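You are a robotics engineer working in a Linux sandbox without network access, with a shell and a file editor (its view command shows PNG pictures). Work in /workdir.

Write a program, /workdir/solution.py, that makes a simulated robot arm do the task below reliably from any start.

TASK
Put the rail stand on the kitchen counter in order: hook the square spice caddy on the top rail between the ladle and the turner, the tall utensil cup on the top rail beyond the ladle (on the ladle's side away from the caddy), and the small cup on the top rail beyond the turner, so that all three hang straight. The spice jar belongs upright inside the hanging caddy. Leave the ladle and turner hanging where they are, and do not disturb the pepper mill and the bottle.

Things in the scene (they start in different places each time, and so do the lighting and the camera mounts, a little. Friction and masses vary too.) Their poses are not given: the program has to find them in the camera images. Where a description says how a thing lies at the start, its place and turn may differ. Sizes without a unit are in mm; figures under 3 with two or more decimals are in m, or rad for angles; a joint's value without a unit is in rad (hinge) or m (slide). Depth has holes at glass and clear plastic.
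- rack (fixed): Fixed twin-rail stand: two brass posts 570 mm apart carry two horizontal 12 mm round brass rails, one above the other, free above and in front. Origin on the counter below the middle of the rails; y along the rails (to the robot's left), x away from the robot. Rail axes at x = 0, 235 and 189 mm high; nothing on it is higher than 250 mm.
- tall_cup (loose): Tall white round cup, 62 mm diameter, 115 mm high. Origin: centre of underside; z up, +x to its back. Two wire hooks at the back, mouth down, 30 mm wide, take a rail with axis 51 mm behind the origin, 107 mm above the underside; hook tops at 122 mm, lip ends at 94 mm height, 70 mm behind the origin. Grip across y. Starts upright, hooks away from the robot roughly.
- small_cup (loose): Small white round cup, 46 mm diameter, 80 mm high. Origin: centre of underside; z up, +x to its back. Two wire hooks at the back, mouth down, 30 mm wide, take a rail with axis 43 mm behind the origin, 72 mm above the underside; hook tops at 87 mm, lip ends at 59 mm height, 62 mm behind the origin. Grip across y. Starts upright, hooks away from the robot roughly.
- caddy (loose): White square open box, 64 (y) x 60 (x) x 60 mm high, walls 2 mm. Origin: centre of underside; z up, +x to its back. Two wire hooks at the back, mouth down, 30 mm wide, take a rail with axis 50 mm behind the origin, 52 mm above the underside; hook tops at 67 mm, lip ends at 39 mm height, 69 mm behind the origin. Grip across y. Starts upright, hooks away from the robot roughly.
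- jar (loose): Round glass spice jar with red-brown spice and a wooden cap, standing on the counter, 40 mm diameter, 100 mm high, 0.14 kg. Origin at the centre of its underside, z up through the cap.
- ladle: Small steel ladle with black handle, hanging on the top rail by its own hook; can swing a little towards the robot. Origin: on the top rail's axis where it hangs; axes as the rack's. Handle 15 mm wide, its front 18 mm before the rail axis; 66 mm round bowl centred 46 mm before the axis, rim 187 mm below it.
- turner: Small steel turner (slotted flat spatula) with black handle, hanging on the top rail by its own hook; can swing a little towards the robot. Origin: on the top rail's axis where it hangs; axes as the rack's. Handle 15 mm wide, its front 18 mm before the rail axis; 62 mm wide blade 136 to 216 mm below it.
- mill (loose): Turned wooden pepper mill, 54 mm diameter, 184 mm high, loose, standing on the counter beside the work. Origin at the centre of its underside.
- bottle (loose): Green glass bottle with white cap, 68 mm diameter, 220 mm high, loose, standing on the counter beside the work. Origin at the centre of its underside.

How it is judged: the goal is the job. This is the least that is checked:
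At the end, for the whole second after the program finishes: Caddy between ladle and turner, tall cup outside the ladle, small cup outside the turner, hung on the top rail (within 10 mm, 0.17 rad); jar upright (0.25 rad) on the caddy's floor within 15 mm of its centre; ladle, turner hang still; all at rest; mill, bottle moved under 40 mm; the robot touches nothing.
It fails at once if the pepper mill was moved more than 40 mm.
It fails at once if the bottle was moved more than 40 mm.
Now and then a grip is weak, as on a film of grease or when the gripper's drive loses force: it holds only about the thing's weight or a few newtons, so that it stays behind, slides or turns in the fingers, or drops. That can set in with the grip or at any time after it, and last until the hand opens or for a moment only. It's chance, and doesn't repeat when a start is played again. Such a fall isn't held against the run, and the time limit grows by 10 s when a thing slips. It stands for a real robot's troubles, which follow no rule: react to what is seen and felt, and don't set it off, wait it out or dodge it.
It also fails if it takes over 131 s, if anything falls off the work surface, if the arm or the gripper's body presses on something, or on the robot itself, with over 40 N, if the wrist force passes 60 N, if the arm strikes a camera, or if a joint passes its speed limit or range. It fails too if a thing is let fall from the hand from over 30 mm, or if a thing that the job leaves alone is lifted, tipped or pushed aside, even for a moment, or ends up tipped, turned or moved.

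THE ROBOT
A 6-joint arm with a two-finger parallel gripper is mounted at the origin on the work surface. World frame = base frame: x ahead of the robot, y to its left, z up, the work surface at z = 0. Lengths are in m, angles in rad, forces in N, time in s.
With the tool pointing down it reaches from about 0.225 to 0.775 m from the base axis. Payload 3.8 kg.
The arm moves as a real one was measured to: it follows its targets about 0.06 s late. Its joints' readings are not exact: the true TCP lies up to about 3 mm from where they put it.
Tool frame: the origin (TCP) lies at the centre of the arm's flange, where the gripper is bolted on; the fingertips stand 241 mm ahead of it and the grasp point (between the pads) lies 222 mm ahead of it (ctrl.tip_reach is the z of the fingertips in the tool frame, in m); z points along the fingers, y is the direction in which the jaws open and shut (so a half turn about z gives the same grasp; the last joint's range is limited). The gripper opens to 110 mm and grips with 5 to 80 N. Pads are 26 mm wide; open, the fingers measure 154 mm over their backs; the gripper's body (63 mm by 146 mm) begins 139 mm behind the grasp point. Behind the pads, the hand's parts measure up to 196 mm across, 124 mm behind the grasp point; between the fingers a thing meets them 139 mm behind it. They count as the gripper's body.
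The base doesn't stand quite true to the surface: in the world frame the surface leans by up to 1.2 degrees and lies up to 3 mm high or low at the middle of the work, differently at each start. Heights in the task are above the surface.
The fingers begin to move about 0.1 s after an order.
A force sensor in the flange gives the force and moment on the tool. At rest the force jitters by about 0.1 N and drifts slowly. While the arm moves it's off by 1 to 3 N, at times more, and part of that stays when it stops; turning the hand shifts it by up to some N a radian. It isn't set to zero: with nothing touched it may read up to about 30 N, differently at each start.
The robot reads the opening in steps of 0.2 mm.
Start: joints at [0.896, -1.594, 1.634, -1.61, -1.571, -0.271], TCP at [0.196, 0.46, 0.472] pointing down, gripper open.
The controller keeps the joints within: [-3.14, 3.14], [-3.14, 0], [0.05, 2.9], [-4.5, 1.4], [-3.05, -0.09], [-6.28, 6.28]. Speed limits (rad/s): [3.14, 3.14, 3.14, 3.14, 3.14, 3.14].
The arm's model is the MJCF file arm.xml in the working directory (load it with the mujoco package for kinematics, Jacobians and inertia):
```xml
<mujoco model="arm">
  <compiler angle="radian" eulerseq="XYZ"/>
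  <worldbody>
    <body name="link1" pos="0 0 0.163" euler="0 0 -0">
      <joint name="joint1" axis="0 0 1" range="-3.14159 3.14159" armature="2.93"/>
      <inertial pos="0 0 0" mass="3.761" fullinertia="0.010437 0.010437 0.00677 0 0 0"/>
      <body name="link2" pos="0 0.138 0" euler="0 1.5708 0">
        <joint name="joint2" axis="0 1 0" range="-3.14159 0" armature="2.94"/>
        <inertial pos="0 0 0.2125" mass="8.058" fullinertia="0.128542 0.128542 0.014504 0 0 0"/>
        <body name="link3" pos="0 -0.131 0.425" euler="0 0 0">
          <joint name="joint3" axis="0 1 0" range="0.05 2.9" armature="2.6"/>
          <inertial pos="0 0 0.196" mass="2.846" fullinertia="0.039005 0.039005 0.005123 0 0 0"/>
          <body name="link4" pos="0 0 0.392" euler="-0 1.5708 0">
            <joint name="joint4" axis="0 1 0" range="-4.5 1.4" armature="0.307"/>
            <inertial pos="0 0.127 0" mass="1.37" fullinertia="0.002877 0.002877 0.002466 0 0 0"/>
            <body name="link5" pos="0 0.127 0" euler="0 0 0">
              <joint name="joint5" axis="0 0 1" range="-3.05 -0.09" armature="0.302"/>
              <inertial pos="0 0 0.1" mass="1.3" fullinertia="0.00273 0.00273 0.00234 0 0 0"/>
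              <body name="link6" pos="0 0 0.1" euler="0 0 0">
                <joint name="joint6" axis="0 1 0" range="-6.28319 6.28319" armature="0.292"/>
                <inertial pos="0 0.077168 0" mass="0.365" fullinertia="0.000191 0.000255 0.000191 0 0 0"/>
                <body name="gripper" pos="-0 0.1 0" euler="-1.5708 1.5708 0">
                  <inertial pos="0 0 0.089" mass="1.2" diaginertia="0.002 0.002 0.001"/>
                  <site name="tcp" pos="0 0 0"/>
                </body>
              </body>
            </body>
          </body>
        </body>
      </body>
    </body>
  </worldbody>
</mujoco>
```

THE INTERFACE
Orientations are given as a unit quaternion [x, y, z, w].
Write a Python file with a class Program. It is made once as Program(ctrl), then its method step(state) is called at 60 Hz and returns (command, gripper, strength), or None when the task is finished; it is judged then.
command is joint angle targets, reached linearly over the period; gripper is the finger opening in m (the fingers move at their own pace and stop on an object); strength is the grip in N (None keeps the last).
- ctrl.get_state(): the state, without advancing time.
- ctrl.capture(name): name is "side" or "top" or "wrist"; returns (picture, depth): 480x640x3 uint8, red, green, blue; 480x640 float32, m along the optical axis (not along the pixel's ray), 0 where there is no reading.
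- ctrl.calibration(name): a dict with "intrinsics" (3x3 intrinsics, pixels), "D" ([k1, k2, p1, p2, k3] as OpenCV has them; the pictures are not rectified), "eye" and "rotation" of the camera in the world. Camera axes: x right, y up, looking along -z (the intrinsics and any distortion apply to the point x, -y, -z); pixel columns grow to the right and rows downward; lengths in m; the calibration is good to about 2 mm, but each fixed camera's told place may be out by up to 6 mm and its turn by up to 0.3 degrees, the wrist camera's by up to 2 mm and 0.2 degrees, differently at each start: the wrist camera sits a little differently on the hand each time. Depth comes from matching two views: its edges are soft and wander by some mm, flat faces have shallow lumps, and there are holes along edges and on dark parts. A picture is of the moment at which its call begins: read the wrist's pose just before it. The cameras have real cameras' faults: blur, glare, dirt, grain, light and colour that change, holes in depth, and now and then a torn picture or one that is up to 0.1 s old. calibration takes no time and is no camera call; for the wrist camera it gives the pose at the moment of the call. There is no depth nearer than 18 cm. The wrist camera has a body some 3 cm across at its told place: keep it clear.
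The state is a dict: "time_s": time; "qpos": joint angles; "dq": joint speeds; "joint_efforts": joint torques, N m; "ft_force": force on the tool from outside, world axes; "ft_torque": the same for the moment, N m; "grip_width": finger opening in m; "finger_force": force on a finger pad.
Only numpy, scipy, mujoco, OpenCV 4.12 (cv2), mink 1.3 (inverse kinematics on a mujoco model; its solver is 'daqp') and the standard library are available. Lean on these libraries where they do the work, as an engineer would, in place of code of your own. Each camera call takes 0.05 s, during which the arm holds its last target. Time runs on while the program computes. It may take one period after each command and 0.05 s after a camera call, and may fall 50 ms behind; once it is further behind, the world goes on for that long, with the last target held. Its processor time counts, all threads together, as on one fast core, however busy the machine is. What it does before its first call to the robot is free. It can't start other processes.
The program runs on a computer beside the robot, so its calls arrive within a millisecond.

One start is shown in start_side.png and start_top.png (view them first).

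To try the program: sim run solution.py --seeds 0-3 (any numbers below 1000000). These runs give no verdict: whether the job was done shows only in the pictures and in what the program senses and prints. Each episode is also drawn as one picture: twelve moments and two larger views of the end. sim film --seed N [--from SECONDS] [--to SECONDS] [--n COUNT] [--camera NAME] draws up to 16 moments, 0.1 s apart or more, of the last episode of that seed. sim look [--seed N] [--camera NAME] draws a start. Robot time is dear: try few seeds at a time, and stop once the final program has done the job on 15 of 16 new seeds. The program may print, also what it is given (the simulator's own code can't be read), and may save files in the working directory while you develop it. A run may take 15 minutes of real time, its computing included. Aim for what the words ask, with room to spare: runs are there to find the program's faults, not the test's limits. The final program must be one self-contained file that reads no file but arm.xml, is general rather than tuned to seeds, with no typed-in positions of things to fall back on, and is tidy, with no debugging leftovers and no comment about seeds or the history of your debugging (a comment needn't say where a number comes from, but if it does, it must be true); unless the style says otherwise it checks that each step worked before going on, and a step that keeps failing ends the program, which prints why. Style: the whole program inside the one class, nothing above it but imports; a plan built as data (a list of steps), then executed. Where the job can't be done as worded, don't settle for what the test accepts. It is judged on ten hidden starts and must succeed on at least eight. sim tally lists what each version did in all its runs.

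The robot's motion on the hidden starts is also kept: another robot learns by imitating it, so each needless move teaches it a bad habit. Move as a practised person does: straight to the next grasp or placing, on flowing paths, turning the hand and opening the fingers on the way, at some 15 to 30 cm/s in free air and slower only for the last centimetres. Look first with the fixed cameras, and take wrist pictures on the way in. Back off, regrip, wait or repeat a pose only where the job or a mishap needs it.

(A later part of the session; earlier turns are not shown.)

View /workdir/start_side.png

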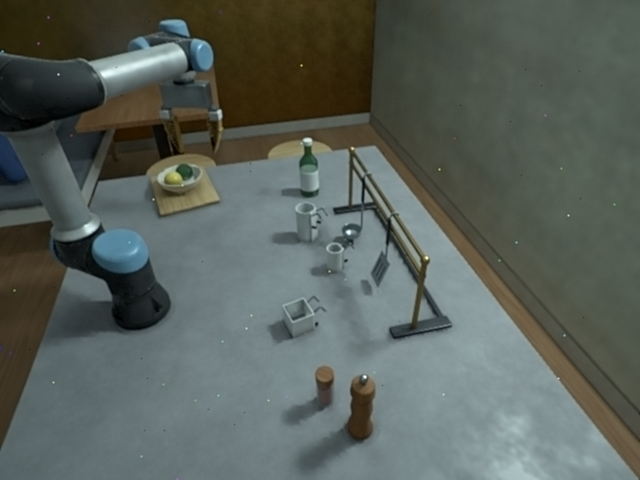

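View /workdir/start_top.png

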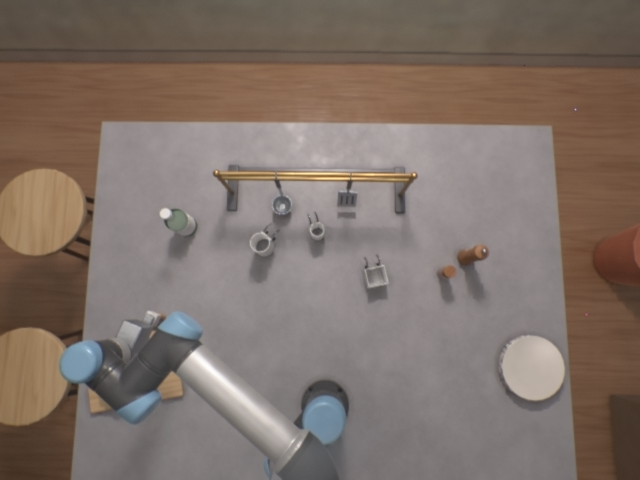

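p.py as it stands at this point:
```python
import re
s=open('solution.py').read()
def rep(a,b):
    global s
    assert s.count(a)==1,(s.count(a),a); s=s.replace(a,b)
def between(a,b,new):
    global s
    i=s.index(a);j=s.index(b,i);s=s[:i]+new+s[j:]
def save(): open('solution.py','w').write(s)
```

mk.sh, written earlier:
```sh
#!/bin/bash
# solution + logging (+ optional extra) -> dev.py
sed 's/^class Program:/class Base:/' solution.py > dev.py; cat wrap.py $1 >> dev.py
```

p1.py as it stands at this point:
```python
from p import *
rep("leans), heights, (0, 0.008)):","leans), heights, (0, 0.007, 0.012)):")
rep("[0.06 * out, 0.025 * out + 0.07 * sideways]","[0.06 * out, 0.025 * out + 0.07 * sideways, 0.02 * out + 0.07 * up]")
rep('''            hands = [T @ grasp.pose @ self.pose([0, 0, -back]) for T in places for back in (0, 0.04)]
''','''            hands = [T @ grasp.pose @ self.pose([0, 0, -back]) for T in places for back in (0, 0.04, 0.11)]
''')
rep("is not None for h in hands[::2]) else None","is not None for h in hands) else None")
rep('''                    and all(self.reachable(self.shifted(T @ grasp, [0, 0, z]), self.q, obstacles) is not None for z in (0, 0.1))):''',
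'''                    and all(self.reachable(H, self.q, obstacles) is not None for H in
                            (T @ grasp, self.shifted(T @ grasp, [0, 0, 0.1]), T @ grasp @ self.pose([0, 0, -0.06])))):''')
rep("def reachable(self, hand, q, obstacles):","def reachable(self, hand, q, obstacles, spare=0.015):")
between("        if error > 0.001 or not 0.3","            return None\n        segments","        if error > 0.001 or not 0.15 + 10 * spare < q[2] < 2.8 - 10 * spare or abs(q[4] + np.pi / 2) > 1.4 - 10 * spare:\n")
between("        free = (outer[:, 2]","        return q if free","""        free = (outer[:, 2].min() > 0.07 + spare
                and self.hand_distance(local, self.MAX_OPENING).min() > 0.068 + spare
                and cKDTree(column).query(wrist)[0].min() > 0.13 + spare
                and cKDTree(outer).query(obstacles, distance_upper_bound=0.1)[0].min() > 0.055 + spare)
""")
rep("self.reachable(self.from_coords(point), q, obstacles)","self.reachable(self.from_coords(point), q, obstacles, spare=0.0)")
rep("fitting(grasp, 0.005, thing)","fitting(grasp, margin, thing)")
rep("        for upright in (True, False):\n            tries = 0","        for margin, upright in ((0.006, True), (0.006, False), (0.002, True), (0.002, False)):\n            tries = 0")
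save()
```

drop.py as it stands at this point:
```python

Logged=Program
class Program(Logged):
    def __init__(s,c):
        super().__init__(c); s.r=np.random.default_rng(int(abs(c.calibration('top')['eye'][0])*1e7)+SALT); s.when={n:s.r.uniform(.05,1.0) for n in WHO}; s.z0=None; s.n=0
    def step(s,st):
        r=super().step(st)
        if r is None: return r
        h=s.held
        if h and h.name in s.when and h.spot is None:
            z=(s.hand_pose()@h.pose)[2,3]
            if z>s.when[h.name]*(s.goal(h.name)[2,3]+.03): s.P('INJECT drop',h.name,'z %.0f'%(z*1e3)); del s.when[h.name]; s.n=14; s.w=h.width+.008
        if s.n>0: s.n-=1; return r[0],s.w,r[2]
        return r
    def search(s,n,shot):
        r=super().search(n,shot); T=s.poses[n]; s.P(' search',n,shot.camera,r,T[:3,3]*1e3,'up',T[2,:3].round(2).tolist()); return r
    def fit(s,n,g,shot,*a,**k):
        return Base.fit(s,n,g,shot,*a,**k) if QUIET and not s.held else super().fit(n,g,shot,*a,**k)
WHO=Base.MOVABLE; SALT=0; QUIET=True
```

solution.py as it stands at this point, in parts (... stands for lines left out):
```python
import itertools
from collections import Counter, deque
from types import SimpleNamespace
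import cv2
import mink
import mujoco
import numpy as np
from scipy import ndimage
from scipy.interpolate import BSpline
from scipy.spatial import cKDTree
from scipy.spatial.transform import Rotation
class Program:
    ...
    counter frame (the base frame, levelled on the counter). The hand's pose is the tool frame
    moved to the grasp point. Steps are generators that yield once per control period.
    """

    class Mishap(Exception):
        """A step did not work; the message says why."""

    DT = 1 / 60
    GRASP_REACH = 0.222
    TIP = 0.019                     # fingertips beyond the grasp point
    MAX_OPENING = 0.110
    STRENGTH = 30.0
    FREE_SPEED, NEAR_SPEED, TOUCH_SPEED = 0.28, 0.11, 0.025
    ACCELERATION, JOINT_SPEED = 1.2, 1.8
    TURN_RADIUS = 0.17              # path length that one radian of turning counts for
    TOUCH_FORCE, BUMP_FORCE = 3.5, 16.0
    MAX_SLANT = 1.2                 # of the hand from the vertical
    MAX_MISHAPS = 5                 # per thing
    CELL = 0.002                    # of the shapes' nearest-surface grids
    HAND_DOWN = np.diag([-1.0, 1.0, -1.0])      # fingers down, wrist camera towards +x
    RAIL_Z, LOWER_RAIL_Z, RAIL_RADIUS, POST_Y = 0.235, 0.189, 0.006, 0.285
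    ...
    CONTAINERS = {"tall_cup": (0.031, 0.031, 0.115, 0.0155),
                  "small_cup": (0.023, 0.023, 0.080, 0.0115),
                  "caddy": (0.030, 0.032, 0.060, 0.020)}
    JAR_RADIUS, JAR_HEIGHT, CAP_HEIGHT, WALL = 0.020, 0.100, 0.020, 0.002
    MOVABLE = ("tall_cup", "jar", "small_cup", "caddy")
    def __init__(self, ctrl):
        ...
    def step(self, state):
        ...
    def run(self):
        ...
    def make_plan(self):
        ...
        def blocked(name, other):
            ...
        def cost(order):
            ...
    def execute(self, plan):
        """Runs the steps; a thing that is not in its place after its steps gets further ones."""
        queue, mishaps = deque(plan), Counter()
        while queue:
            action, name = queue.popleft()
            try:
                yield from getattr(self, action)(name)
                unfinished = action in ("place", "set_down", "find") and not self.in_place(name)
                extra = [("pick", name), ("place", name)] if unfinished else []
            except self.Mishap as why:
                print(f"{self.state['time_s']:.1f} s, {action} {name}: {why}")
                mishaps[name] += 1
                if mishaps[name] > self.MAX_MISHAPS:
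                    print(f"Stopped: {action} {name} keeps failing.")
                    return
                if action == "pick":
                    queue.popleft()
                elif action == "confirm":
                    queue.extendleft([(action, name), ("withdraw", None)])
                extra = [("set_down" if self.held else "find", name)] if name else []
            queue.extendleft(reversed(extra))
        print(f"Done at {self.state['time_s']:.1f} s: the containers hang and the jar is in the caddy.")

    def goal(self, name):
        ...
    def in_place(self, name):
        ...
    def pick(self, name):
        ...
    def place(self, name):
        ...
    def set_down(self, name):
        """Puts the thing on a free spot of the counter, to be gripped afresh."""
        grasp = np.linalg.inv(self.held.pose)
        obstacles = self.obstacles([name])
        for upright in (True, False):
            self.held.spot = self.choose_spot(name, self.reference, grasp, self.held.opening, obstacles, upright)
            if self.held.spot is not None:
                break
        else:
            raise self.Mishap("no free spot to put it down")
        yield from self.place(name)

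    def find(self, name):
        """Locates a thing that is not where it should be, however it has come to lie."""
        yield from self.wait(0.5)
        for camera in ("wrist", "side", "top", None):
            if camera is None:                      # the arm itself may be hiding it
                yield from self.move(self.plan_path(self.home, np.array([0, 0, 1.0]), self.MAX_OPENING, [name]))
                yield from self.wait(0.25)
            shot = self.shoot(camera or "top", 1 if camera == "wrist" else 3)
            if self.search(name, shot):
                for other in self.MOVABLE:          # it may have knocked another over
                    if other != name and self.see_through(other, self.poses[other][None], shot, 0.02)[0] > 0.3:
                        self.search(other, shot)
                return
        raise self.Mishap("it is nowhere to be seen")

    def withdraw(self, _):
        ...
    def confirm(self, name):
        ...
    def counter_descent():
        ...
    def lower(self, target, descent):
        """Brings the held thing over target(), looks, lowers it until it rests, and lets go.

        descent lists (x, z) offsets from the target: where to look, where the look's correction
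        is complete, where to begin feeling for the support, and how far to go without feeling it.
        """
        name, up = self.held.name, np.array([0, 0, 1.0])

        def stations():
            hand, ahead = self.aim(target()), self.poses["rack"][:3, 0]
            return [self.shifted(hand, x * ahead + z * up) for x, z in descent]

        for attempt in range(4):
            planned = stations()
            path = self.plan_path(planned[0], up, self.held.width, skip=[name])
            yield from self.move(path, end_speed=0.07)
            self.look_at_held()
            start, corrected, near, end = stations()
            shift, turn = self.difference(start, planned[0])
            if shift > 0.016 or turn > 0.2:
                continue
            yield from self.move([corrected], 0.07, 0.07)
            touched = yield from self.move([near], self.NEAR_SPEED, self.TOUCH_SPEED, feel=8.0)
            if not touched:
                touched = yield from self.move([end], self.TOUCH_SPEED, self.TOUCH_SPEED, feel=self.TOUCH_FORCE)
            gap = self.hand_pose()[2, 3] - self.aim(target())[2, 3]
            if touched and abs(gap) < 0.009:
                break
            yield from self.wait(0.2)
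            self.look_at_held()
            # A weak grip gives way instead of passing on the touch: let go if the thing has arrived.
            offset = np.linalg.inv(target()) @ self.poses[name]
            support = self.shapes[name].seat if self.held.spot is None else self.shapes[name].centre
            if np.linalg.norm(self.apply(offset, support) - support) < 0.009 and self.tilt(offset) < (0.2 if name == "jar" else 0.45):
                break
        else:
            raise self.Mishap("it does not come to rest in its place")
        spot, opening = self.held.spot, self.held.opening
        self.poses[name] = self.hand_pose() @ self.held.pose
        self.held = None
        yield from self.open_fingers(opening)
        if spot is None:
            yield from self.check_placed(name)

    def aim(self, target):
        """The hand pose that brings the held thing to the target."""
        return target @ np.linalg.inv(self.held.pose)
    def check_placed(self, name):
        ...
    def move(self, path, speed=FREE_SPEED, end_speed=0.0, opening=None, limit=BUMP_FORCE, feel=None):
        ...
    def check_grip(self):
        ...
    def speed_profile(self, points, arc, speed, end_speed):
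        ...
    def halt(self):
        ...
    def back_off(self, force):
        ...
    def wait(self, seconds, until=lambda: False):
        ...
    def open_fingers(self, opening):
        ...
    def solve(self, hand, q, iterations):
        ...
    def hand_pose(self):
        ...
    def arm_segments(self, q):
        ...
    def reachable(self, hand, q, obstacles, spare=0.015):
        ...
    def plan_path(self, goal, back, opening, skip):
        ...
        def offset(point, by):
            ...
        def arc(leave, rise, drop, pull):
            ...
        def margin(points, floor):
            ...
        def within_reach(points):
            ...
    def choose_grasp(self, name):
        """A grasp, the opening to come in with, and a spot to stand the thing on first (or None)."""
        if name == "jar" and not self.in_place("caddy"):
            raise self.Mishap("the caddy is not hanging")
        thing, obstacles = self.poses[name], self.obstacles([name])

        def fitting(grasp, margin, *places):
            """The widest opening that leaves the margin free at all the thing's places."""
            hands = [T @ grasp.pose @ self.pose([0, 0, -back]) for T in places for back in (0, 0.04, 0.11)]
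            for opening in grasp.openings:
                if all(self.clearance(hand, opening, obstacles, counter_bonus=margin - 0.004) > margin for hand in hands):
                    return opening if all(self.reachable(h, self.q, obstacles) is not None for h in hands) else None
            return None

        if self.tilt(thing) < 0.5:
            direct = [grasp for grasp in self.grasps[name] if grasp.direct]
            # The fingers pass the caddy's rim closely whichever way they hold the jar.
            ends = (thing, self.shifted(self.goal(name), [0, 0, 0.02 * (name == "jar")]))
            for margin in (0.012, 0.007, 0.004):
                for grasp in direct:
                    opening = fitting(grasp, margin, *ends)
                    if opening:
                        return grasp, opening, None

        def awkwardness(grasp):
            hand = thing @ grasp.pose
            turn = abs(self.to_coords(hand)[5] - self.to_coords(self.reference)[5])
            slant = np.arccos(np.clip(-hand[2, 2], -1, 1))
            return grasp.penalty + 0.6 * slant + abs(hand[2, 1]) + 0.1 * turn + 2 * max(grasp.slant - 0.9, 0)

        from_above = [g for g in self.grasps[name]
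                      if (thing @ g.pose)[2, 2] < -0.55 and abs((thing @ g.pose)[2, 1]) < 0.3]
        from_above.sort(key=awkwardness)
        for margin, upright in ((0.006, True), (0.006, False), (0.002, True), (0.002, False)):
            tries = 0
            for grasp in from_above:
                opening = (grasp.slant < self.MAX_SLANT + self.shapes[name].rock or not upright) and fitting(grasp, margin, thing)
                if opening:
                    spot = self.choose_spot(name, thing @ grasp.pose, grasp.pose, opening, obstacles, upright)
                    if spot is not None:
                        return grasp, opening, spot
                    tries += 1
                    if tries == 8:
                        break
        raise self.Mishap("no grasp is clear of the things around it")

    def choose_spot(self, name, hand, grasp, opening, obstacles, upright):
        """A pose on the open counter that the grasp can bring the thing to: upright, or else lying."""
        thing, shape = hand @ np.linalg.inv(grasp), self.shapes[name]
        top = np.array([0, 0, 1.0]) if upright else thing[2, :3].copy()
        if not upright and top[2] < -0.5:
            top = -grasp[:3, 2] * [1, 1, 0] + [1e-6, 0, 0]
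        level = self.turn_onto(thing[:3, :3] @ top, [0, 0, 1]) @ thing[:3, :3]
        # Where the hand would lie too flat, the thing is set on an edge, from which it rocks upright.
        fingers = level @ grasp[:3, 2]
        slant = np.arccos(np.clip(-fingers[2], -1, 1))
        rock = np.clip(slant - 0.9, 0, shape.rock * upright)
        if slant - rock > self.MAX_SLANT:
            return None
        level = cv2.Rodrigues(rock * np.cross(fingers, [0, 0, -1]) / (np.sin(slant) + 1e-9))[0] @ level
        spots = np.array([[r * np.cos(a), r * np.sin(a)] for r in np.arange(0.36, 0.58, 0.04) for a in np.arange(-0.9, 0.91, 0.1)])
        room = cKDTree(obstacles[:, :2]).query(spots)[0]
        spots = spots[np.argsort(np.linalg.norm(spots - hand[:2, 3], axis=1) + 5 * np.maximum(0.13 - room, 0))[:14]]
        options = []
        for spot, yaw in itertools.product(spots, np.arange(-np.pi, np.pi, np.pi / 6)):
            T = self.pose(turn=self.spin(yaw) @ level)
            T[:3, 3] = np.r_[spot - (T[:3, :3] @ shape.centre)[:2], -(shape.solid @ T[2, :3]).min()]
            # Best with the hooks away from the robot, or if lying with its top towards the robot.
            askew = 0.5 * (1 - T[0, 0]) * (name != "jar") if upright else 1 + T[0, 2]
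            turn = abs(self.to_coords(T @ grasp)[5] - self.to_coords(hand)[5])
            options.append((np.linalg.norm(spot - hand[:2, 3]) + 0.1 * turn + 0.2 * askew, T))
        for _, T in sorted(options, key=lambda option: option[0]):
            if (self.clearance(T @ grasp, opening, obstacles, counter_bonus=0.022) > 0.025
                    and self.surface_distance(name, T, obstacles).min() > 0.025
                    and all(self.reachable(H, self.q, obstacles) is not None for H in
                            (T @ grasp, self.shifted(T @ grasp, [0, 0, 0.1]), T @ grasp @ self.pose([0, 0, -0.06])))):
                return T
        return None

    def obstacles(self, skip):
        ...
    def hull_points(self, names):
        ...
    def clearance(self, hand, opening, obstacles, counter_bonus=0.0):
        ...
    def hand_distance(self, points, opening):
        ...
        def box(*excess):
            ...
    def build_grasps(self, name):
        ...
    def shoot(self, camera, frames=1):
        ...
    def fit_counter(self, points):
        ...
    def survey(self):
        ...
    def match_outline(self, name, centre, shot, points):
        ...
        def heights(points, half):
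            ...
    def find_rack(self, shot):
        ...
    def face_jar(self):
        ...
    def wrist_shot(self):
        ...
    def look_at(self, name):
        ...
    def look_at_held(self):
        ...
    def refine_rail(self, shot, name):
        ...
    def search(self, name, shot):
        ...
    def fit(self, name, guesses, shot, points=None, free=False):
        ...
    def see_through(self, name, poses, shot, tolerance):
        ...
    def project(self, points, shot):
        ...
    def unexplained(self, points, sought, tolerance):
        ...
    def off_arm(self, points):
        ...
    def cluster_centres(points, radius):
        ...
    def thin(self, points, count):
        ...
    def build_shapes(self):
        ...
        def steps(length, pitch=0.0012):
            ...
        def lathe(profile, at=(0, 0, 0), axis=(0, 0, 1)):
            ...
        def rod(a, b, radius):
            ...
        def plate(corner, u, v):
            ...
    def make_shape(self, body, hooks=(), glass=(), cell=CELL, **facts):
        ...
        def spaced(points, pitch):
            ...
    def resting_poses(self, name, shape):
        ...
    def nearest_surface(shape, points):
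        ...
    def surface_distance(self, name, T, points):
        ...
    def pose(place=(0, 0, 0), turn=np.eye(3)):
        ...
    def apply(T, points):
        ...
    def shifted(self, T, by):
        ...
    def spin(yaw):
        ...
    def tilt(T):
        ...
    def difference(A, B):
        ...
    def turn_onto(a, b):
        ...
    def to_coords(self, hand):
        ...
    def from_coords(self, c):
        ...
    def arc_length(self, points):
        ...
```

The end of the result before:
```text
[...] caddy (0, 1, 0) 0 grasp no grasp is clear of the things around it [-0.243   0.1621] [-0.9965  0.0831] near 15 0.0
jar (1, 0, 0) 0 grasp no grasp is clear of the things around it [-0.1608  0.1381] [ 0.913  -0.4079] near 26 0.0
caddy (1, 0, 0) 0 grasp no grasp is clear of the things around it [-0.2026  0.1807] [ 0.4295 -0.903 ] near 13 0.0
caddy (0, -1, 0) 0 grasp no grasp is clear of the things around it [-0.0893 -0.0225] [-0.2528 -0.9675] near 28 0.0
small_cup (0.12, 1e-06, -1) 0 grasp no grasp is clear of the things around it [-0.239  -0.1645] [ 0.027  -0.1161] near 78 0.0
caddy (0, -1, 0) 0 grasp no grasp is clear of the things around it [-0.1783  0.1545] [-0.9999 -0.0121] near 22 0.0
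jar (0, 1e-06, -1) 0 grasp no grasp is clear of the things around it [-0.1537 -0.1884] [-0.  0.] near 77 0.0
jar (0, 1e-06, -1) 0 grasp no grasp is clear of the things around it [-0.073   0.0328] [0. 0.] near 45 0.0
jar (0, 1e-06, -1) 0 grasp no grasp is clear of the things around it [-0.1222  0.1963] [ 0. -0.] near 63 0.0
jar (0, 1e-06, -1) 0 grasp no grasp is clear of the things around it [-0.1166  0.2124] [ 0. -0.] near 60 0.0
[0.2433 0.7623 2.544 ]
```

```bash
cd /workdir; cat > p1.py <<'E'
from p import *
between('        for margin, upright in ((0.006','        spots = np.array','''        for margin, upright in ((0.006, True), (0.006, False), (0.002, True), (0.002, False)):
            options = ((g, self.attitude(name, thing, g.pose, upright)) for g in from_above)
            options = ((g, turn, fitting(g, margin, thing)) for g, turn in options if turn is not None)
            for grasp, turn, opening in itertools.islice((option for option in options if option[2]), 6):
                spot = self.choose_spot(name, thing @ grasp.pose, grasp.pose, turn, opening, obstacles)
                if spot is not None:
                    return grasp, opening, spot
        raise self.Blocked("no grasp is clear of the things around it")

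    def attitude(self, name, thing, grasp, upright):
        """The turn in which to set a thing down, upright or else lying; None if the hand can't."""
        top = np.array([0, 0, 1.0]) if upright else thing[2, :3]
        if top[2] < -0.5:
            top = -grasp[:3, 2] * [1, 1, 0] + [1e-6, 0, 0]
        level = self.turn_onto(thing[:3, :3] @ top, [0, 0, 1]) @ thing[:3, :3]
        # Where the hand would lie too flat, the thing is set on an edge, from which it rocks upright.
        fingers = level @ grasp[:3, 2]
        slant = np.arccos(np.clip(-fingers[2], -1, 1))
        rock = np.clip(slant - 0.9, 0, self.shapes[name].rock * upright)
        if slant - rock > self.MAX_SLANT:
            return None
        return cv2.Rodrigues(rock * np.cross(fingers, [0, 0, -1]) / (np.sin(slant) + 1e-9))[0] @ level

    def choose_spot(self, name, hand, grasp, level, opening, obstacles):
        """A pose on the open counter, turned as level but for its heading, that the grasp can bring the thing to."""
        shape, upright = self.shapes[name], level[2, 2] > 0.8
''')
rep('''            self.held.spot = self.choose_spot(name, self.reference, grasp, self.held.opening, obstacles, upright)
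            if self.held.spot is not None:
                break
''','''            turn = self.attitude(name, self.reference @ self.held.pose, grasp, upright)
            spot = None if turn is None else self.choose_spot(name, self.reference, grasp, turn, self.held.opening, obstacles)
            if spot is not None:
                self.held.spot = spot
                break
''')
rep('raise self.Mishap("the caddy is not hanging")','raise self.Blocked("the caddy is not hanging yet")')
rep('''    DT = 1 / 60''','''    class Blocked(Mishap):
        """A thing can't be picked up yet; it may be once the others are in their places."""

    DT = 1 / 60''')
rep('''                extra = [("set_down" if self.held else "find", name)] if name else []
''','''                extra = [("set_down" if self.held else "find", name)] if name else []
                if isinstance(why, self.Blocked):
                    queue.insert(queue.index(("withdraw", None)), extra.pop())
''')
rep('''        self.poses[name] = self.hand_pose() @ self.held.pose
        self.held = None
        yield from self.open_fingers(opening)
        if spot is None:
            yield from self.check_placed(name)
''','''        self.poses[name] = self.hand_pose() @ self.held.pose
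        self.held = None
        yield from self.open_fingers(opening)
        if spot is None:
            yield from self.check_placed(name)
        else:
            yield from self.move([self.reference @ self.pose([0, 0, -0.06])])
            yield from self.find(name, 0.25)
''')
rep('''    def find(self, name):''','''    def find(self, name, settling=0.5):''')
rep('''        yield from self.wait(0.5)
        for camera in''','''        yield from self.wait(settling)
        for camera in''')
save()
E
python p1.py;  OMP_NUM_THREADS=1 OPENBLAS_NUM_THREADS=1 python offr.py | grep -v "^(" | grep -v "near [12]\?[0-9] " ; sed -i 's/s.r.uniform(.05,1.0)/s.r.uniform(.35,1.0)/' drop.py; ./mk.sh drop.py; sim run dev.py --seeds 5,7,8 | grep -v -E "rail dx|confirm"
```

```text
5.338499307632446 {'tall_cup': (3318, 30), 'jar': (7776, 39), 'small_cup': (2760, 26), 'caddy': (866, 6)}
jar (0, 1e-06, -1) 0 grasp no grasp is clear of the things around it [-0.2337  0.2131] [-0.  0.] near 91 0.0
small_cup (0.12, 1e-06, -1) 0 grasp no grasp is clear of the things around it [-0.1192 -0.0413] [-0.0185 -0.1177] near 37 0.0
jar (0, 1e-06, -1) 0 grasp no grasp is clear of the things around it [-0.1442  0.0669] [0. 0.] near 73 0.0
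jar (0, 1e-06, -1) 0 grasp no grasp is clear of the things around it [-0.2183  0.2712] [ 0. -0.] near 86 0.0
small_cup (0.12, 1e-06, -1) 0 grasp no grasp is clear of the things around it [-0.2376 -0.2442] [ 0.0548 -0.1058] near 69 0.0
jar (0, 1e-06, -1) 0 grasp no grasp is clear of the things around it [-0.1793  0.026 ] [-0.  0.] near 126 0.0
jar (0, 1e-06, -1) 0 grasp no grasp is clear of the things around it [-0.2255  0.2795] [-0. -0.] near 41 0.0
jar (0, 1e-06, -1) 0 grasp no grasp is clear of the things around it [-0.1141 -0.1083] [ 0. -0.] near 47 0.0
small_cup (0.12, 1e-06, -1) 0 grasp no grasp is clear of the things around it [-0.239  -0.1645] [ 0.027  -0.1161] near 78 0.0
jar (0, 1e-06, -1) 0 grasp no grasp is clear of the things around it [-0.1537 -0.1884] [-0.  0.] near 77 0.0
jar (0, 1e-06, -1) 0 grasp no grasp is clear of the things around it [-0.073   0.0328] [0. 0.] near 45 0.0
jar (0, 1e-06, -1) 0 grasp no grasp is clear of the things around it [-0.1222  0.1963] [ 0. -0.] near 63 0.0
jar (0, 1e-06, -1) 0 grasp no grasp is clear of the things around it [-0.1166  0.2124] [ 0. -0.] near 60 0.0
[0.2341 0.7651 2.0771]
seed 5: stopped at 61.90 s: the program stopped with an error, or used up its computing time (61.9 s, 4.98 s of it while the program computed)
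  peaks (forces smoothed over 0.04 s; joint_speed as a share of its limit): {'wrist_N': 14.71, 'joint_speed': 0.55}
  printed:
    Traceback (most recent call last):
      File "/workdir/dev.py", line 1154, in step
        r=super().step(st)
      File "/workdir/dev.py", line 1125, in step
        if r is None or st['time_s']>128: pickle.dump((s.log,s.shots,s.counter),open('/workdir/d/r_%s.pkl'%s.id,'wb')); return None
                                          ~~~~~~~~~~~^^^^^^^^^^^^^^^^^^^^^^^^^^^^^^^^^^^^^^^^^^^^^^^^^^^^^^^^^^^^^^^^^
    OSError: [Errno 27] File too large
    id 23499_16609
     0.20 GRASP small_cup plain 0.00 slant 0.00 w 0.044 open 0.074 at [ 498.6 -157.1    0. ] tilt 0.00 
     5.24 INJECT drop small_cup z 108
    5.7 s, place small_cup: it slipped out of the fingers
     6.17  search small_cup wrist True [ 537.2 -181.7   22. ] up [1.0, 0.0, 0.0]
     6.17 GRASP small_cup plain 1.87 slant 0.87 w 0.044 open 0.074 at [ 537.2 -181.7   22. ] tilt 1.57 ('spot', array([ 349.3, -160.3,   -0.6]), np.float64(0.0))
       gap 0.28 at 6.17
    10.68  fit small_cup 1 w d [ 0.4 -0.5 -0.5] [ 0.  -0.6 -0.2] sc 1670 sh 0.83 th 0.02 lift 0.7 
    11.76  halt gap [-0.   0.   0.4] F [-1.7  1.1 10.3]
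    12.76  search small_cup wrist True [ 348.9 -160.5   -0.7] up [-0.0, -0.03, 1.0]
    12.76 GRASP small_cup plain 0.00 slant 0.00 w 0.044 open 0.074 at [ 348.9 -160.5   -0.7] tilt 0.03 
       gap 0.18 at 12.76
    16.99  fit small_cup 1 w d [ 0.3 -0.3  1.8] [-0.1  0.4  2.3] sc 1112 sh 0.83 th 0.04 lift -0.1 
    18.16  halt gap [ 1.  -0.1  1.3] F [ 3.7 -0.5  4.4]
    18.41 PLACED small_cup [ 1.3 -0.6  1.3] [ 0.5 -0.6 -0.1]
    18.41 GRASP caddy plain 0.00 slant 0.00 w 0.062 open 0.092 at [ 382.5 -310.6    0. ] tilt 0.00 
    22.76 INJECT drop caddy z 193
    23.2 s, place caddy: it slipped out of the fingers
    23.69  search caddy wrist True [565.2 -24.9   0. ] up [0.0, 0.0, 1.0]
    23.69 GRASP caddy plain 1.79 slant 0.00 w 0.058 open 0.088 at [565.2 -24.9   0. ] tilt 0.00 ('spot', array([ 529.6, -107.4,   -2. ]), np.float64(0.0))
       gap 0.21 at 23.69
    27.37  fit caddy 1 w d [-0.6  0.7 -3.3] [ 0.9  0.6 -0.1] sc 2131 sh 0.91 th 0.00 lift 0.2 
    28.35  halt gap [ 0.  -0.   1.7] F [-2.9  1.7 16.5]
    29.35  search caddy wrist True [ 529.8 -107.8    0. ] up [0.0, 0.0, 1.0]
    29.35 GRASP caddy plain 0.00 slant 0.00 w 0.062 open 0.092 at [ 529.8 -107.8    0. ] tilt 0.00 
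       gap 0.19 at 29.35
    33.66  fit caddy 1 w d [ 0.6  0.6 -0.1] [ 0.3 -0.   0. ] sc 1696 sh 0.88 th 0.00 lift -0.2 
    34.88  halt gap [ 0.7  0.  -1. ] F [0.  0.5 5.4]
    35.12 PLACED caddy [ 0.5 -0.   0.1] [-0.  -0.6 -0.3]
    35.12 GRASP tall_cup plain 0.00 slant 0.00 w 0.060 open 0.090 at [525.5  64.2   0. ] tilt 0.00 
    37.81 INJECT drop tall_cup z 66
    38.2 s, place tall_cup: it slipped out of the fingers
    38.74  search tall_cup wrist False [592.5 135.9 144.9] up [0.0, -0.0, 1.0]
    38.93  search tall_cup side False [592.5 135.9 144.9] up [0.0, -0.0, 1.0]
    39.23  search tall_cup top False [592.5 135.9 144.9] up [0.0, -0.0, 1.0]
       gap 0.81 at 38.74
    42.12  search tall_cup top True [ 81.2 454.1  26.3] up [-0.86, 0.0, 0.51]
    42.12 GRASP tall_cup plain 1.87 slant 0.87 w 0.060 open 0.090 at [ 81.2 454.1  26.3] tilt 1.03 ('spot', array([276.5, 325.3,  -0.6]), np.float64(0.0))
       gap 0.39 at 42.12
    43.44  search tall_cup wrist False [ 81.2 454.1  26.3] up [-0.86, 0.0, 0.51]
    43.4 s, pick tall_cup: it is not under the hand
       gap 0.23 at 43.44
    44.16  search tall_cup wrist False [ 81.2 454.1  26.3] up [-0.86, 0.0, 0.51]
    44.36  search tall_cup side False [ 81.2 454.1  26.3] up [-0.86, 0.0, 0.51]
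    44.66  search tall_cup top False [ 81.2 454.1  26.3] up [-0.86, 0.0, 0.51]
       gap 0.83 at 44.16
    46.38  search tall_cup top True [ 79.3 451.6  39.3] up [-0.93, -0.26, 0.25]
    46.38 GRASP tall_cup plain 2.00 slant 0.87 w 0.060 open 0.090 at [ 79.3 451.6  39.3] tilt 1.32 ('spot', array([274.3, 325. ,  -0.6]), np.float64(0.0))
       gap 0.46 at 46.38
    47.96  search tall_cup wrist False [ 79.3 451.6  39.3] up [-0.93, -0.26, 0.25]
    48.0 s, pick tall_cup: it is not under the hand
       gap 0.22 at 47.96
    48.66  search tall_cup wrist False [ 79.3 451.6  39.3] up [-0.93, -0.26, 0.25]
    48.86  search tall_cup side False [ 79.3 451.6  39.3] up [-0.93, -0.26, 0.25]
    49.15  search tall_cup top False [ 79.3 451.6  39.3] up [-0.93, -0.26, 0.25]
       gap 0.84 at 48.66
    51.02  search tall_cup top True [ 69.3 452.2  43.9] up [-0.99, -0.08, 0.12]
    51.02 GRASP tall_cup plain 1.87 slant 0.87 w 0.060 open 0.090 at [ 69.3 452.2  43.9] tilt 1.45 ('spot', array([274.8, 325.1,  -0.6]), np.float64(0.0))
       gap 0.40 at 51.02
    52.60  search tall_cup wrist False [ 69.3 452.2  43.9] up [-0.99, -0.08, 0.12]
    52.6 s, pick tall_cup: it is not under the hand
       gap 0.21 at 52.60
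    53.29  search tall_cup wrist False [ 69.3 452.2  43.9] up [-0.99, -0.08, 0.12]
    53.49  search tall_cup side False [ 69.3 452.2  43.9] up [-0.99, -0.08, 0.12]
    53.77  search tall_cup top False [ 69.3 452.2  43.9] up [-0.99, -0.08, 0.12]
       gap 0.82 at 53.29
    55.67  search tall_cup top True [ 68.4 447.8  43.5] up [-0.99, -0.14, 0.1]
    55.67 GRASP tall_cup plain 2.00 slant 0.87 w 0.060 open 0.090 at [ 68.4 447.8  43.5] tilt 1.47 ('spot', array([274.6, 325.1,  -0.6]), np.float64(0.0))
       gap 0.42 at 55.67
    57.24  search tall_cup wrist False [ 68.4 447.8  43.5] up [-0.99, -0.14, 0.1]
    57.2 s, pick tall_cup: it is not under the hand
       gap 0.22 at 57.24
    57.94  search tall_cup wrist False [ 68.4 447.8  43.5] up [-0.99, -0.14, 0.1]
    58.13  search tall_cup side False [ 68.4 447.8  43.5] up [-0.99, -0.14, 0.1]
    58.40  search tall_cup top False [ 68.4 447.8  43.5] up [-0.99, -0.14, 0.1]
       gap 0.80 at 57.94
    60.29  search tall_cup top True [ 75.4 440.5  42.5] up [-0.99, -0.07, 0.13]
    60.29 GRASP tall_cup plain 1.87 slant 0.87 w 0.060 open 0.090 at [ 75.4 440.5  42.5] tilt 1.44 ('spot', array([277.4, 325.4,  -0.6]), np.float64(0.0))
       gap 0.39 at 60.29
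    61.85  search tall_cup wrist False [ 75.4 440.5  42.5] up [-0.99, -0.07, 0.13]
    61.9 s, pick tall_cup: it is not under the hand
    Stopped: pick tall_cup keeps failing.
seed 7: ran (73.28 s, 1.92 s of it while the program computed)
  peaks (forces smoothed over 0.04 s; joint_speed as a share of its limit): {'wrist_N': 14.53, 'joint_speed': 0.56}
  printed:
    id 23499_16614
     0.20 GRASP small_cup plain 0.00 slant 0.00 w 0.044 open 0.074 at [453.8 291.2   0. ] tilt 0.00 
     4.37 INJECT drop small_cup z 176
    4.8 s, place small_cup: it slipped out of the fingers
     5.30  search small_cup wrist True [607.9 278.4  24.4] up [0.08, -1.0, -0.01]
     5.30 GRASP small_cup plain 3.18 slant 1.40 w 0.059 open 0.089 at [607.9 278.4  24.4] tilt 1.58 ('spot', array([370.8, 389. ,   5.4]), np.float64(0.29))
       gap 0.28 at 5.30
     9.95  fit small_cup 1 w d [ 1.7 -0.2  0.8] [ 0.1  0.1 -5.4] sc 1852 sh 0.87 th 0.02 lift -0.4 
    11.10  halt gap [0.1 0.1 1.9] F [-0.9 -1.9  7.7]
    12.12  search small_cup wrist True [372.4 385.2   0. ] up [0.0, 0.0, 1.0]
    12.12 GRASP small_cup plain 0.00 slant 0.00 w 0.044 open 0.074 at [372.4 385.2   0. ] tilt 0.00 
       gap 0.21 at 12.12
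    17.39  fit small_cup 1 w d [0.7 0.7 1.4] [0.  0.1 1.5] sc 1150 sh 0.82 th 0.03 lift 0.5 
    18.52  halt gap [ 1.  -0.1  2.2] F [ 2.9 -0.2  6. ]
    18.77 PLACED small_cup [ 1.2 -2.2  1.7] [-0.1 -0.6 -1.4]
    18.77 GRASP tall_cup plain 0.00 slant 0.00 w 0.060 open 0.090 at [466.4  93.   -0. ] tilt 0.00 
    21.91 INJECT drop tall_cup z 67
    22.3 s, place tall_cup: it slipped out of the fingers
    22.84  search tall_cup wrist True [476.   63.2  32.1] up [0.99, 0.15, 0.0]
    22.84 GRASP tall_cup plain 2.05 slant 1.05 w 0.060 open 0.090 at [476.   63.2  32.1] tilt 1.57 ('spot', array([424.5,  95.5,   3.4]), np.float64(0.15))
       gap 0.28 at 22.84
    24.53 GRASP tall_cup plain 2.53 slant 1.40 w 0.060 open 0.090 at [477.2  61.7  31.4] tilt 1.56 ('spot', array([462.9, 145.1,   7.3]), np.float64(0.27))
    28.02  fit tall_cup 1 w d [ 2.3 -6.5  3.8] [-0.2  0.2 -7. ] sc 1887 sh 0.89 th 0.02 lift -0.8 
    29.18  halt gap [-0.   0.   4.3] F [-0.6 -3.1 14.1]
    30.13  search tall_cup wrist True [467.5 132.5   0. ] up [0.0, 0.0, 1.0]
    30.13 GRASP tall_cup plain 0.00 slant 0.00 w 0.060 open 0.090 at [467.5 132.5   0. ] tilt 0.00 
       gap 0.23 at 30.13
    35.45  fit tall_cup 1 w d [0.6 0.2 1.1] [-0.4 -0.  -0.7] sc 1444 sh 0.85 th 0.00 lift 0.5 
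    36.67  halt gap [ 1.  -0.   1.7] F [3.8 0.1 5. ]
    36.92 PLACED tall_cup [1.2 1.9 1.9] [ 0.1 -0.8  0.9]
    36.92 GRASP caddy plain 0.00 slant 0.00 w 0.062 open 0.092 at [ 500.6 -117.1    0. ] tilt 0.00 
    40.27 INJECT drop caddy z 176
    40.7 s, place caddy: it slipped out of the fingers
    41.20  search caddy wrist True [589.9  -8.    0. ] up [0.0, 0.0, 1.0]
    41.20 GRASP caddy plain 0.00 slant 0.00 w 0.062 open 0.076 at [589.9  -8.    0. ] tilt 0.00 
       gap 0.15 at 41.20
    44.93  fit caddy 1 w d [-0.3  1.6 -3. ] [0.2 1.4 0. ] sc 1582 sh 0.88 th 0.01 lift 0.1 
    46.10  halt gap [ 0.8 -0.1 -0.6] F [-2.1  0.5  9. ]
    46.30 PLACED caddy [ 0.8 -0.5  0.2] [ 0.3 -0.4 -0.2]
    46.30 GRASP jar plain 0.00 slant 0.00 w 0.040 open 0.070 at [ 375.7 -383.5    0. ] tilt 0.00 
    50.73 INJECT drop jar z 125
    51.2 s, place jar: it slipped out of the fingers
    51.67  search jar wrist True [ 486.2 -205.7   20. ] up [1.0, 0.0, 0.0]
    51.67 GRASP jar plain 4.32 slant 1.75 w 0.040 open 0.070 at [ 486.2 -205.7   20. ] tilt 1.57 ('spot', array([ 500.8, -168.6,   20. ]), np.float64(1.57))
       gap 0.49 at 51.67
    55.76  fit jar 1 w d [-1.6 -1.   0.6] [-0.2  0.8 -7.4] sc 693 sh 0.92 th 0.01 lift -0.1 
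    56.88  halt gap [-0.   0.  -0.4] F [-2.8  1.8 14.8]
    57.89  search jar wrist True [ 500.9 -169.5   20. ] up [1.0, 0.0, 0.0]
    57.89 GRASP jar plain 3.62 slant 1.05 w 0.040 open 0.070 at [ 500.9 -169.5   20. ] tilt 1.57 ('spot', array([ 423.7, -136.5,    2.8]), np.float64(0.15))
       gap 0.22 at 57.89
    61.79  fit jar 1 w d [-1.4 -0.4 -0.3] [0.1 0.5 0.4] sc 1057 sh 0.92 th 0.00 lift 1.1 
    62.91  halt gap [-0.   0.  -0.3] F [ 0.4 -3.1 11.4]
    63.92  search jar wrist True [ 426.9 -139.     0. ] up [0.0, 0.0, 1.0]
    63.92 GRASP jar plain 0.00 slant 0.00 w 0.040 open 0.070 at [ 426.9 -139.     0. ] tilt 0.00 
       gap 0.14 at 63.92
    68.93  fit jar 1 w d [1.  0.  0.2] [ -0.5   0.  -13.5] sc 1043 sh 0.91 th 0.01 lift 0.2 
    68.93  fit caddy 1 w d [-0.8 -0.3 -0. ] [-0.4 -0.   0.4] sc 552 sh 0.80 th 0.00 lift 0.2 
    70.58  halt gap [ 0.   0.  -0.4] F [-0.5 -0.6  8.1]
    70.85 PLACED jar [ 0.8 -0.1 -0.1] [-0.3  0.2 -1. ]
    Done at 71.8 s: the containers hang and the jar is in the caddy.
seed 8: ran (63.33 s, 5.55 s of it while the program computed)
  peaks (forces smoothed over 0.04 s; joint_speed as a share of its limit): {'wrist_N': 16.76, 'joint_speed': 0.55}
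  printed:
    id 23499_16613
     0.20 GRASP caddy plain 0.00 slant 0.00 w 0.062 open 0.092 at [452.1 278.7   0. ] tilt 0.00 
     4.15 INJECT drop caddy z 146
    4.6 s, place caddy: it slipped out of the fingers
     5.08  search caddy wrist True [456.2 150.5   0. ] up [0.0, 0.0, 1.0]
     5.08 GRASP caddy plain 0.00 slant 0.00 w 0.062 open 0.084 at [456.2 150.5   0. ] tilt 0.00 
       gap 0.17 at 5.08
     9.18  fit caddy 1 w d [0.8 1.7 0.1] [ 0.3 -0.2 -0.2] sc 1723 sh 0.89 th 0.01 lift 0.4 
    10.41  halt gap [ 0.9  0.1 -0.5] F [-1.2  1.7  7.3]
    10.62 PLACED caddy [0.9 0.  0.3] [-0.  -0.5 -0. ]
    10.62 GRASP small_cup plain 0.17 slant 0.17 w 0.044 open 0.074 at [422.3 -82.9   0. ] tilt 0.00 
    13.62 INJECT drop small_cup z 110
    14.1 s, place small_cup: it slipped out of the fingers
    14.56  search small_cup wrist True [ 422.1 -170.6   22. ] up [1.0, 0.0, 0.0]
    14.56 GRASP small_cup plain 2.75 slant 1.75 w 0.044 open 0.074 at [ 422.1 -170.6   22. ] tilt 1.57 ('spot', array([ 387.1, -105.5,   22. ]), np.float64(1.57))
       gap 0.38 at 14.56
    18.18  fit small_cup 1 w d [-0.2  0.2 -0.5] [-0.4 -0.  -2.6] sc 1741 sh 0.82 th 0.01 lift 0.0 
    19.22  halt gap [-0.  -0.   1.7] F [-2.6  2.1 17.3]
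    20.22  search small_cup wrist True [ 386.9 -105.5   24.1] up [1.0, -0.0, -0.01]
    20.22 GRASP small_cup plain 2.22 slant 1.22 w 0.044 open 0.074 at [ 386.9 -105.5   24.1] tilt 1.58 ('spot', array([310.3, 169.1,   4.6]), np.float64(0.29))
       gap 0.35 at 20.22
    24.33  fit small_cup 1 w d [-0.5  0.5  0.5] [-0.3  0.7 -3.2] sc 1627 sh 0.79 th 0.01 lift -1.9 
    25.38  halt gap [-0.  -0.   1.7] F [1.6 0.4 7.5]
    26.38  search small_cup wrist True [300.  163.7   0. ] up [0.0, 0.0, 1.0]
    26.38 GRASP small_cup plain 0.00 slant 0.00 w 0.044 open 0.074 at [300.  163.7   0. ] tilt 0.00 
       gap 0.21 at 26.38
    31.32  fit small_cup 1 w d [1.1 1.1 0.9] [-0.  -0.2  1. ] sc 1248 sh 0.83 th 0.01 lift 0.5 
    32.54  halt gap [ 0.7 -0.1  0.7] F [-0.2  0.4  3.5]
    32.79 PLACED small_cup [0.9 0.6 2.3] [-0.3 -1.3  1. ]
    32.79 GRASP jar plain 0.00 slant 0.00 w 0.040 open 0.070 at [ 360.4 -242.8    0. ] tilt 0.00 
    36.14 INJECT drop jar z 167
    36.6 s, place jar: it slipped out of the fingers
    37.08  search jar wrist False [ 498.8 -108.8  249.9] up [0.01, -0.0, 1.0]
    37.12  search jar side True [617.  -65.8  20. ] up [1.0, 0.0, 0.0]
    37.12 GRASP jar plain 3.27 slant 2.27 w 0.040 open 0.070 at [617.  -65.8  20. ] tilt 1.57 ('spot', array([ 372.6, -252.3,   20. ]), np.float64(1.57))
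    37.1 s, pick jar: no clear path
       gap 1.24 at 37.08
    38.80  search jar wrist False [617.  -65.8  20. ] up [1.0, 0.0, 0.0]
    38.85  search jar side True [606.1 -51.    1.1] up [0.94, 0.1, 0.32]
    38.9 s, pick jar: no grasp is clear of the things around it
    38.85 GRASP tall_cup plain 0.00 slant 0.00 w 0.060 open 0.090 at [427.5  43.9   0. ] tilt 0.00 
       gap 1.03 at 38.80
    43.00 INJECT drop tall_cup z 139
    43.4 s, place tall_cup: it slipped out of the fingers
    43.93  search tall_cup wrist True [484.3 191.1  32.7] up [-0.14, -0.99, -0.0]
    43.93 GRASP tall_cup plain 2.96 slant 1.05 w 0.078 open 0.092 at [484.3 191.1  32.7] tilt 1.57 ('spot', array([389.4, 154. ,   3.7]), np.float64(0.15))
       gap 0.31 at 43.93
    48.44  fit tall_cup 1 w d [ 4.2 -1.2  1.3] [ 0.1  0.4 -3.7] sc 2059 sh 0.90 th 0.00 lift -1.5 
    49.48  halt gap [0.  0.  2.6] F [ 0.6 -1.3  5.7]
    50.46  search tall_cup wrist True [386.6 156.7   0. ] up [0.0, 0.0, 1.0]
    50.46 GRASP tall_cup plain 0.00 slant 0.00 w 0.060 open 0.090 at [386.6 156.7   0. ] tilt 0.00 
       gap 0.26 at 50.46
    54.88  fit tall_cup 1 w d [0.8 0.7 1.4] [-0.4 -0.2  0.8] sc 1300 sh 0.80 th 0.00 lift -0.0 
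    56.03  halt gap [1.  0.  1.3] F [4.5 0.4 5. ]
    56.28 PLACED tall_cup [ 1.5 -1.8  1.5] [ 0.1 -0.5 -1.5]
    56.83  search jar wrist True [615.6 -83.3 -57. ] up [0.17, -0.37, 0.91]
    56.83 GRASP jar plain 1.87 slant 0.35 w 0.040 open 0.070 at [615.6 -83.3 -57. ] tilt 0.42 ('spot', array([398. , -39.9,   0. ]), np.float64(0.0))
       gap 0.73 at 56.83
    59.40 GRASP jar plain 2.40 slant 0.87 w 0.040 open 0.070 at [629.7 -60.1 -57. ] tilt 0.42 ('spot', array([352.8, -71.5,   0. ]), np.float64(0.0))
    59.4 s, pick jar: no clear path
       gap 0.70 at 59.40
    60.58  search jar wrist True [ 521.9 -103.3   20. ] up [1.0, 0.0, 0.0]
    60.58 GRASP jar plain 3.44 slant 0.87 w 0.040 open 0.070 at [ 521.9 -103.3   20. ] tilt 1.57 ('spot', array([ 405.3, -171.3,    0. ]), np.float64(0.0))
    60.6 s, pick jar: no clear path
       gap 0.45 at 60.58
    61.52  search jar wrist True [ 520.8 -104.3   20. ] up [1.0, 0.0, 0.0]
    61.52 GRASP jar plain 3.44 slant 0.87 w 0.040 open 0.070 at [ 520.8 -104.3   20. ] tilt 1.57 ('spot', array([ 405.3, -171.3,    0. ]), np.float64(0.0))
    61.5 s, pick jar: no clear path
    Stopped: pick jar keeps failing.
seed 5 drawn, picture: /workdir/pics/film_19_5.png
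seed 7 drawn, picture: /workdir/pics/film_19_7.png
seed 8 drawn, picture: /workdir/pics/film_19_8.png
3 run
```

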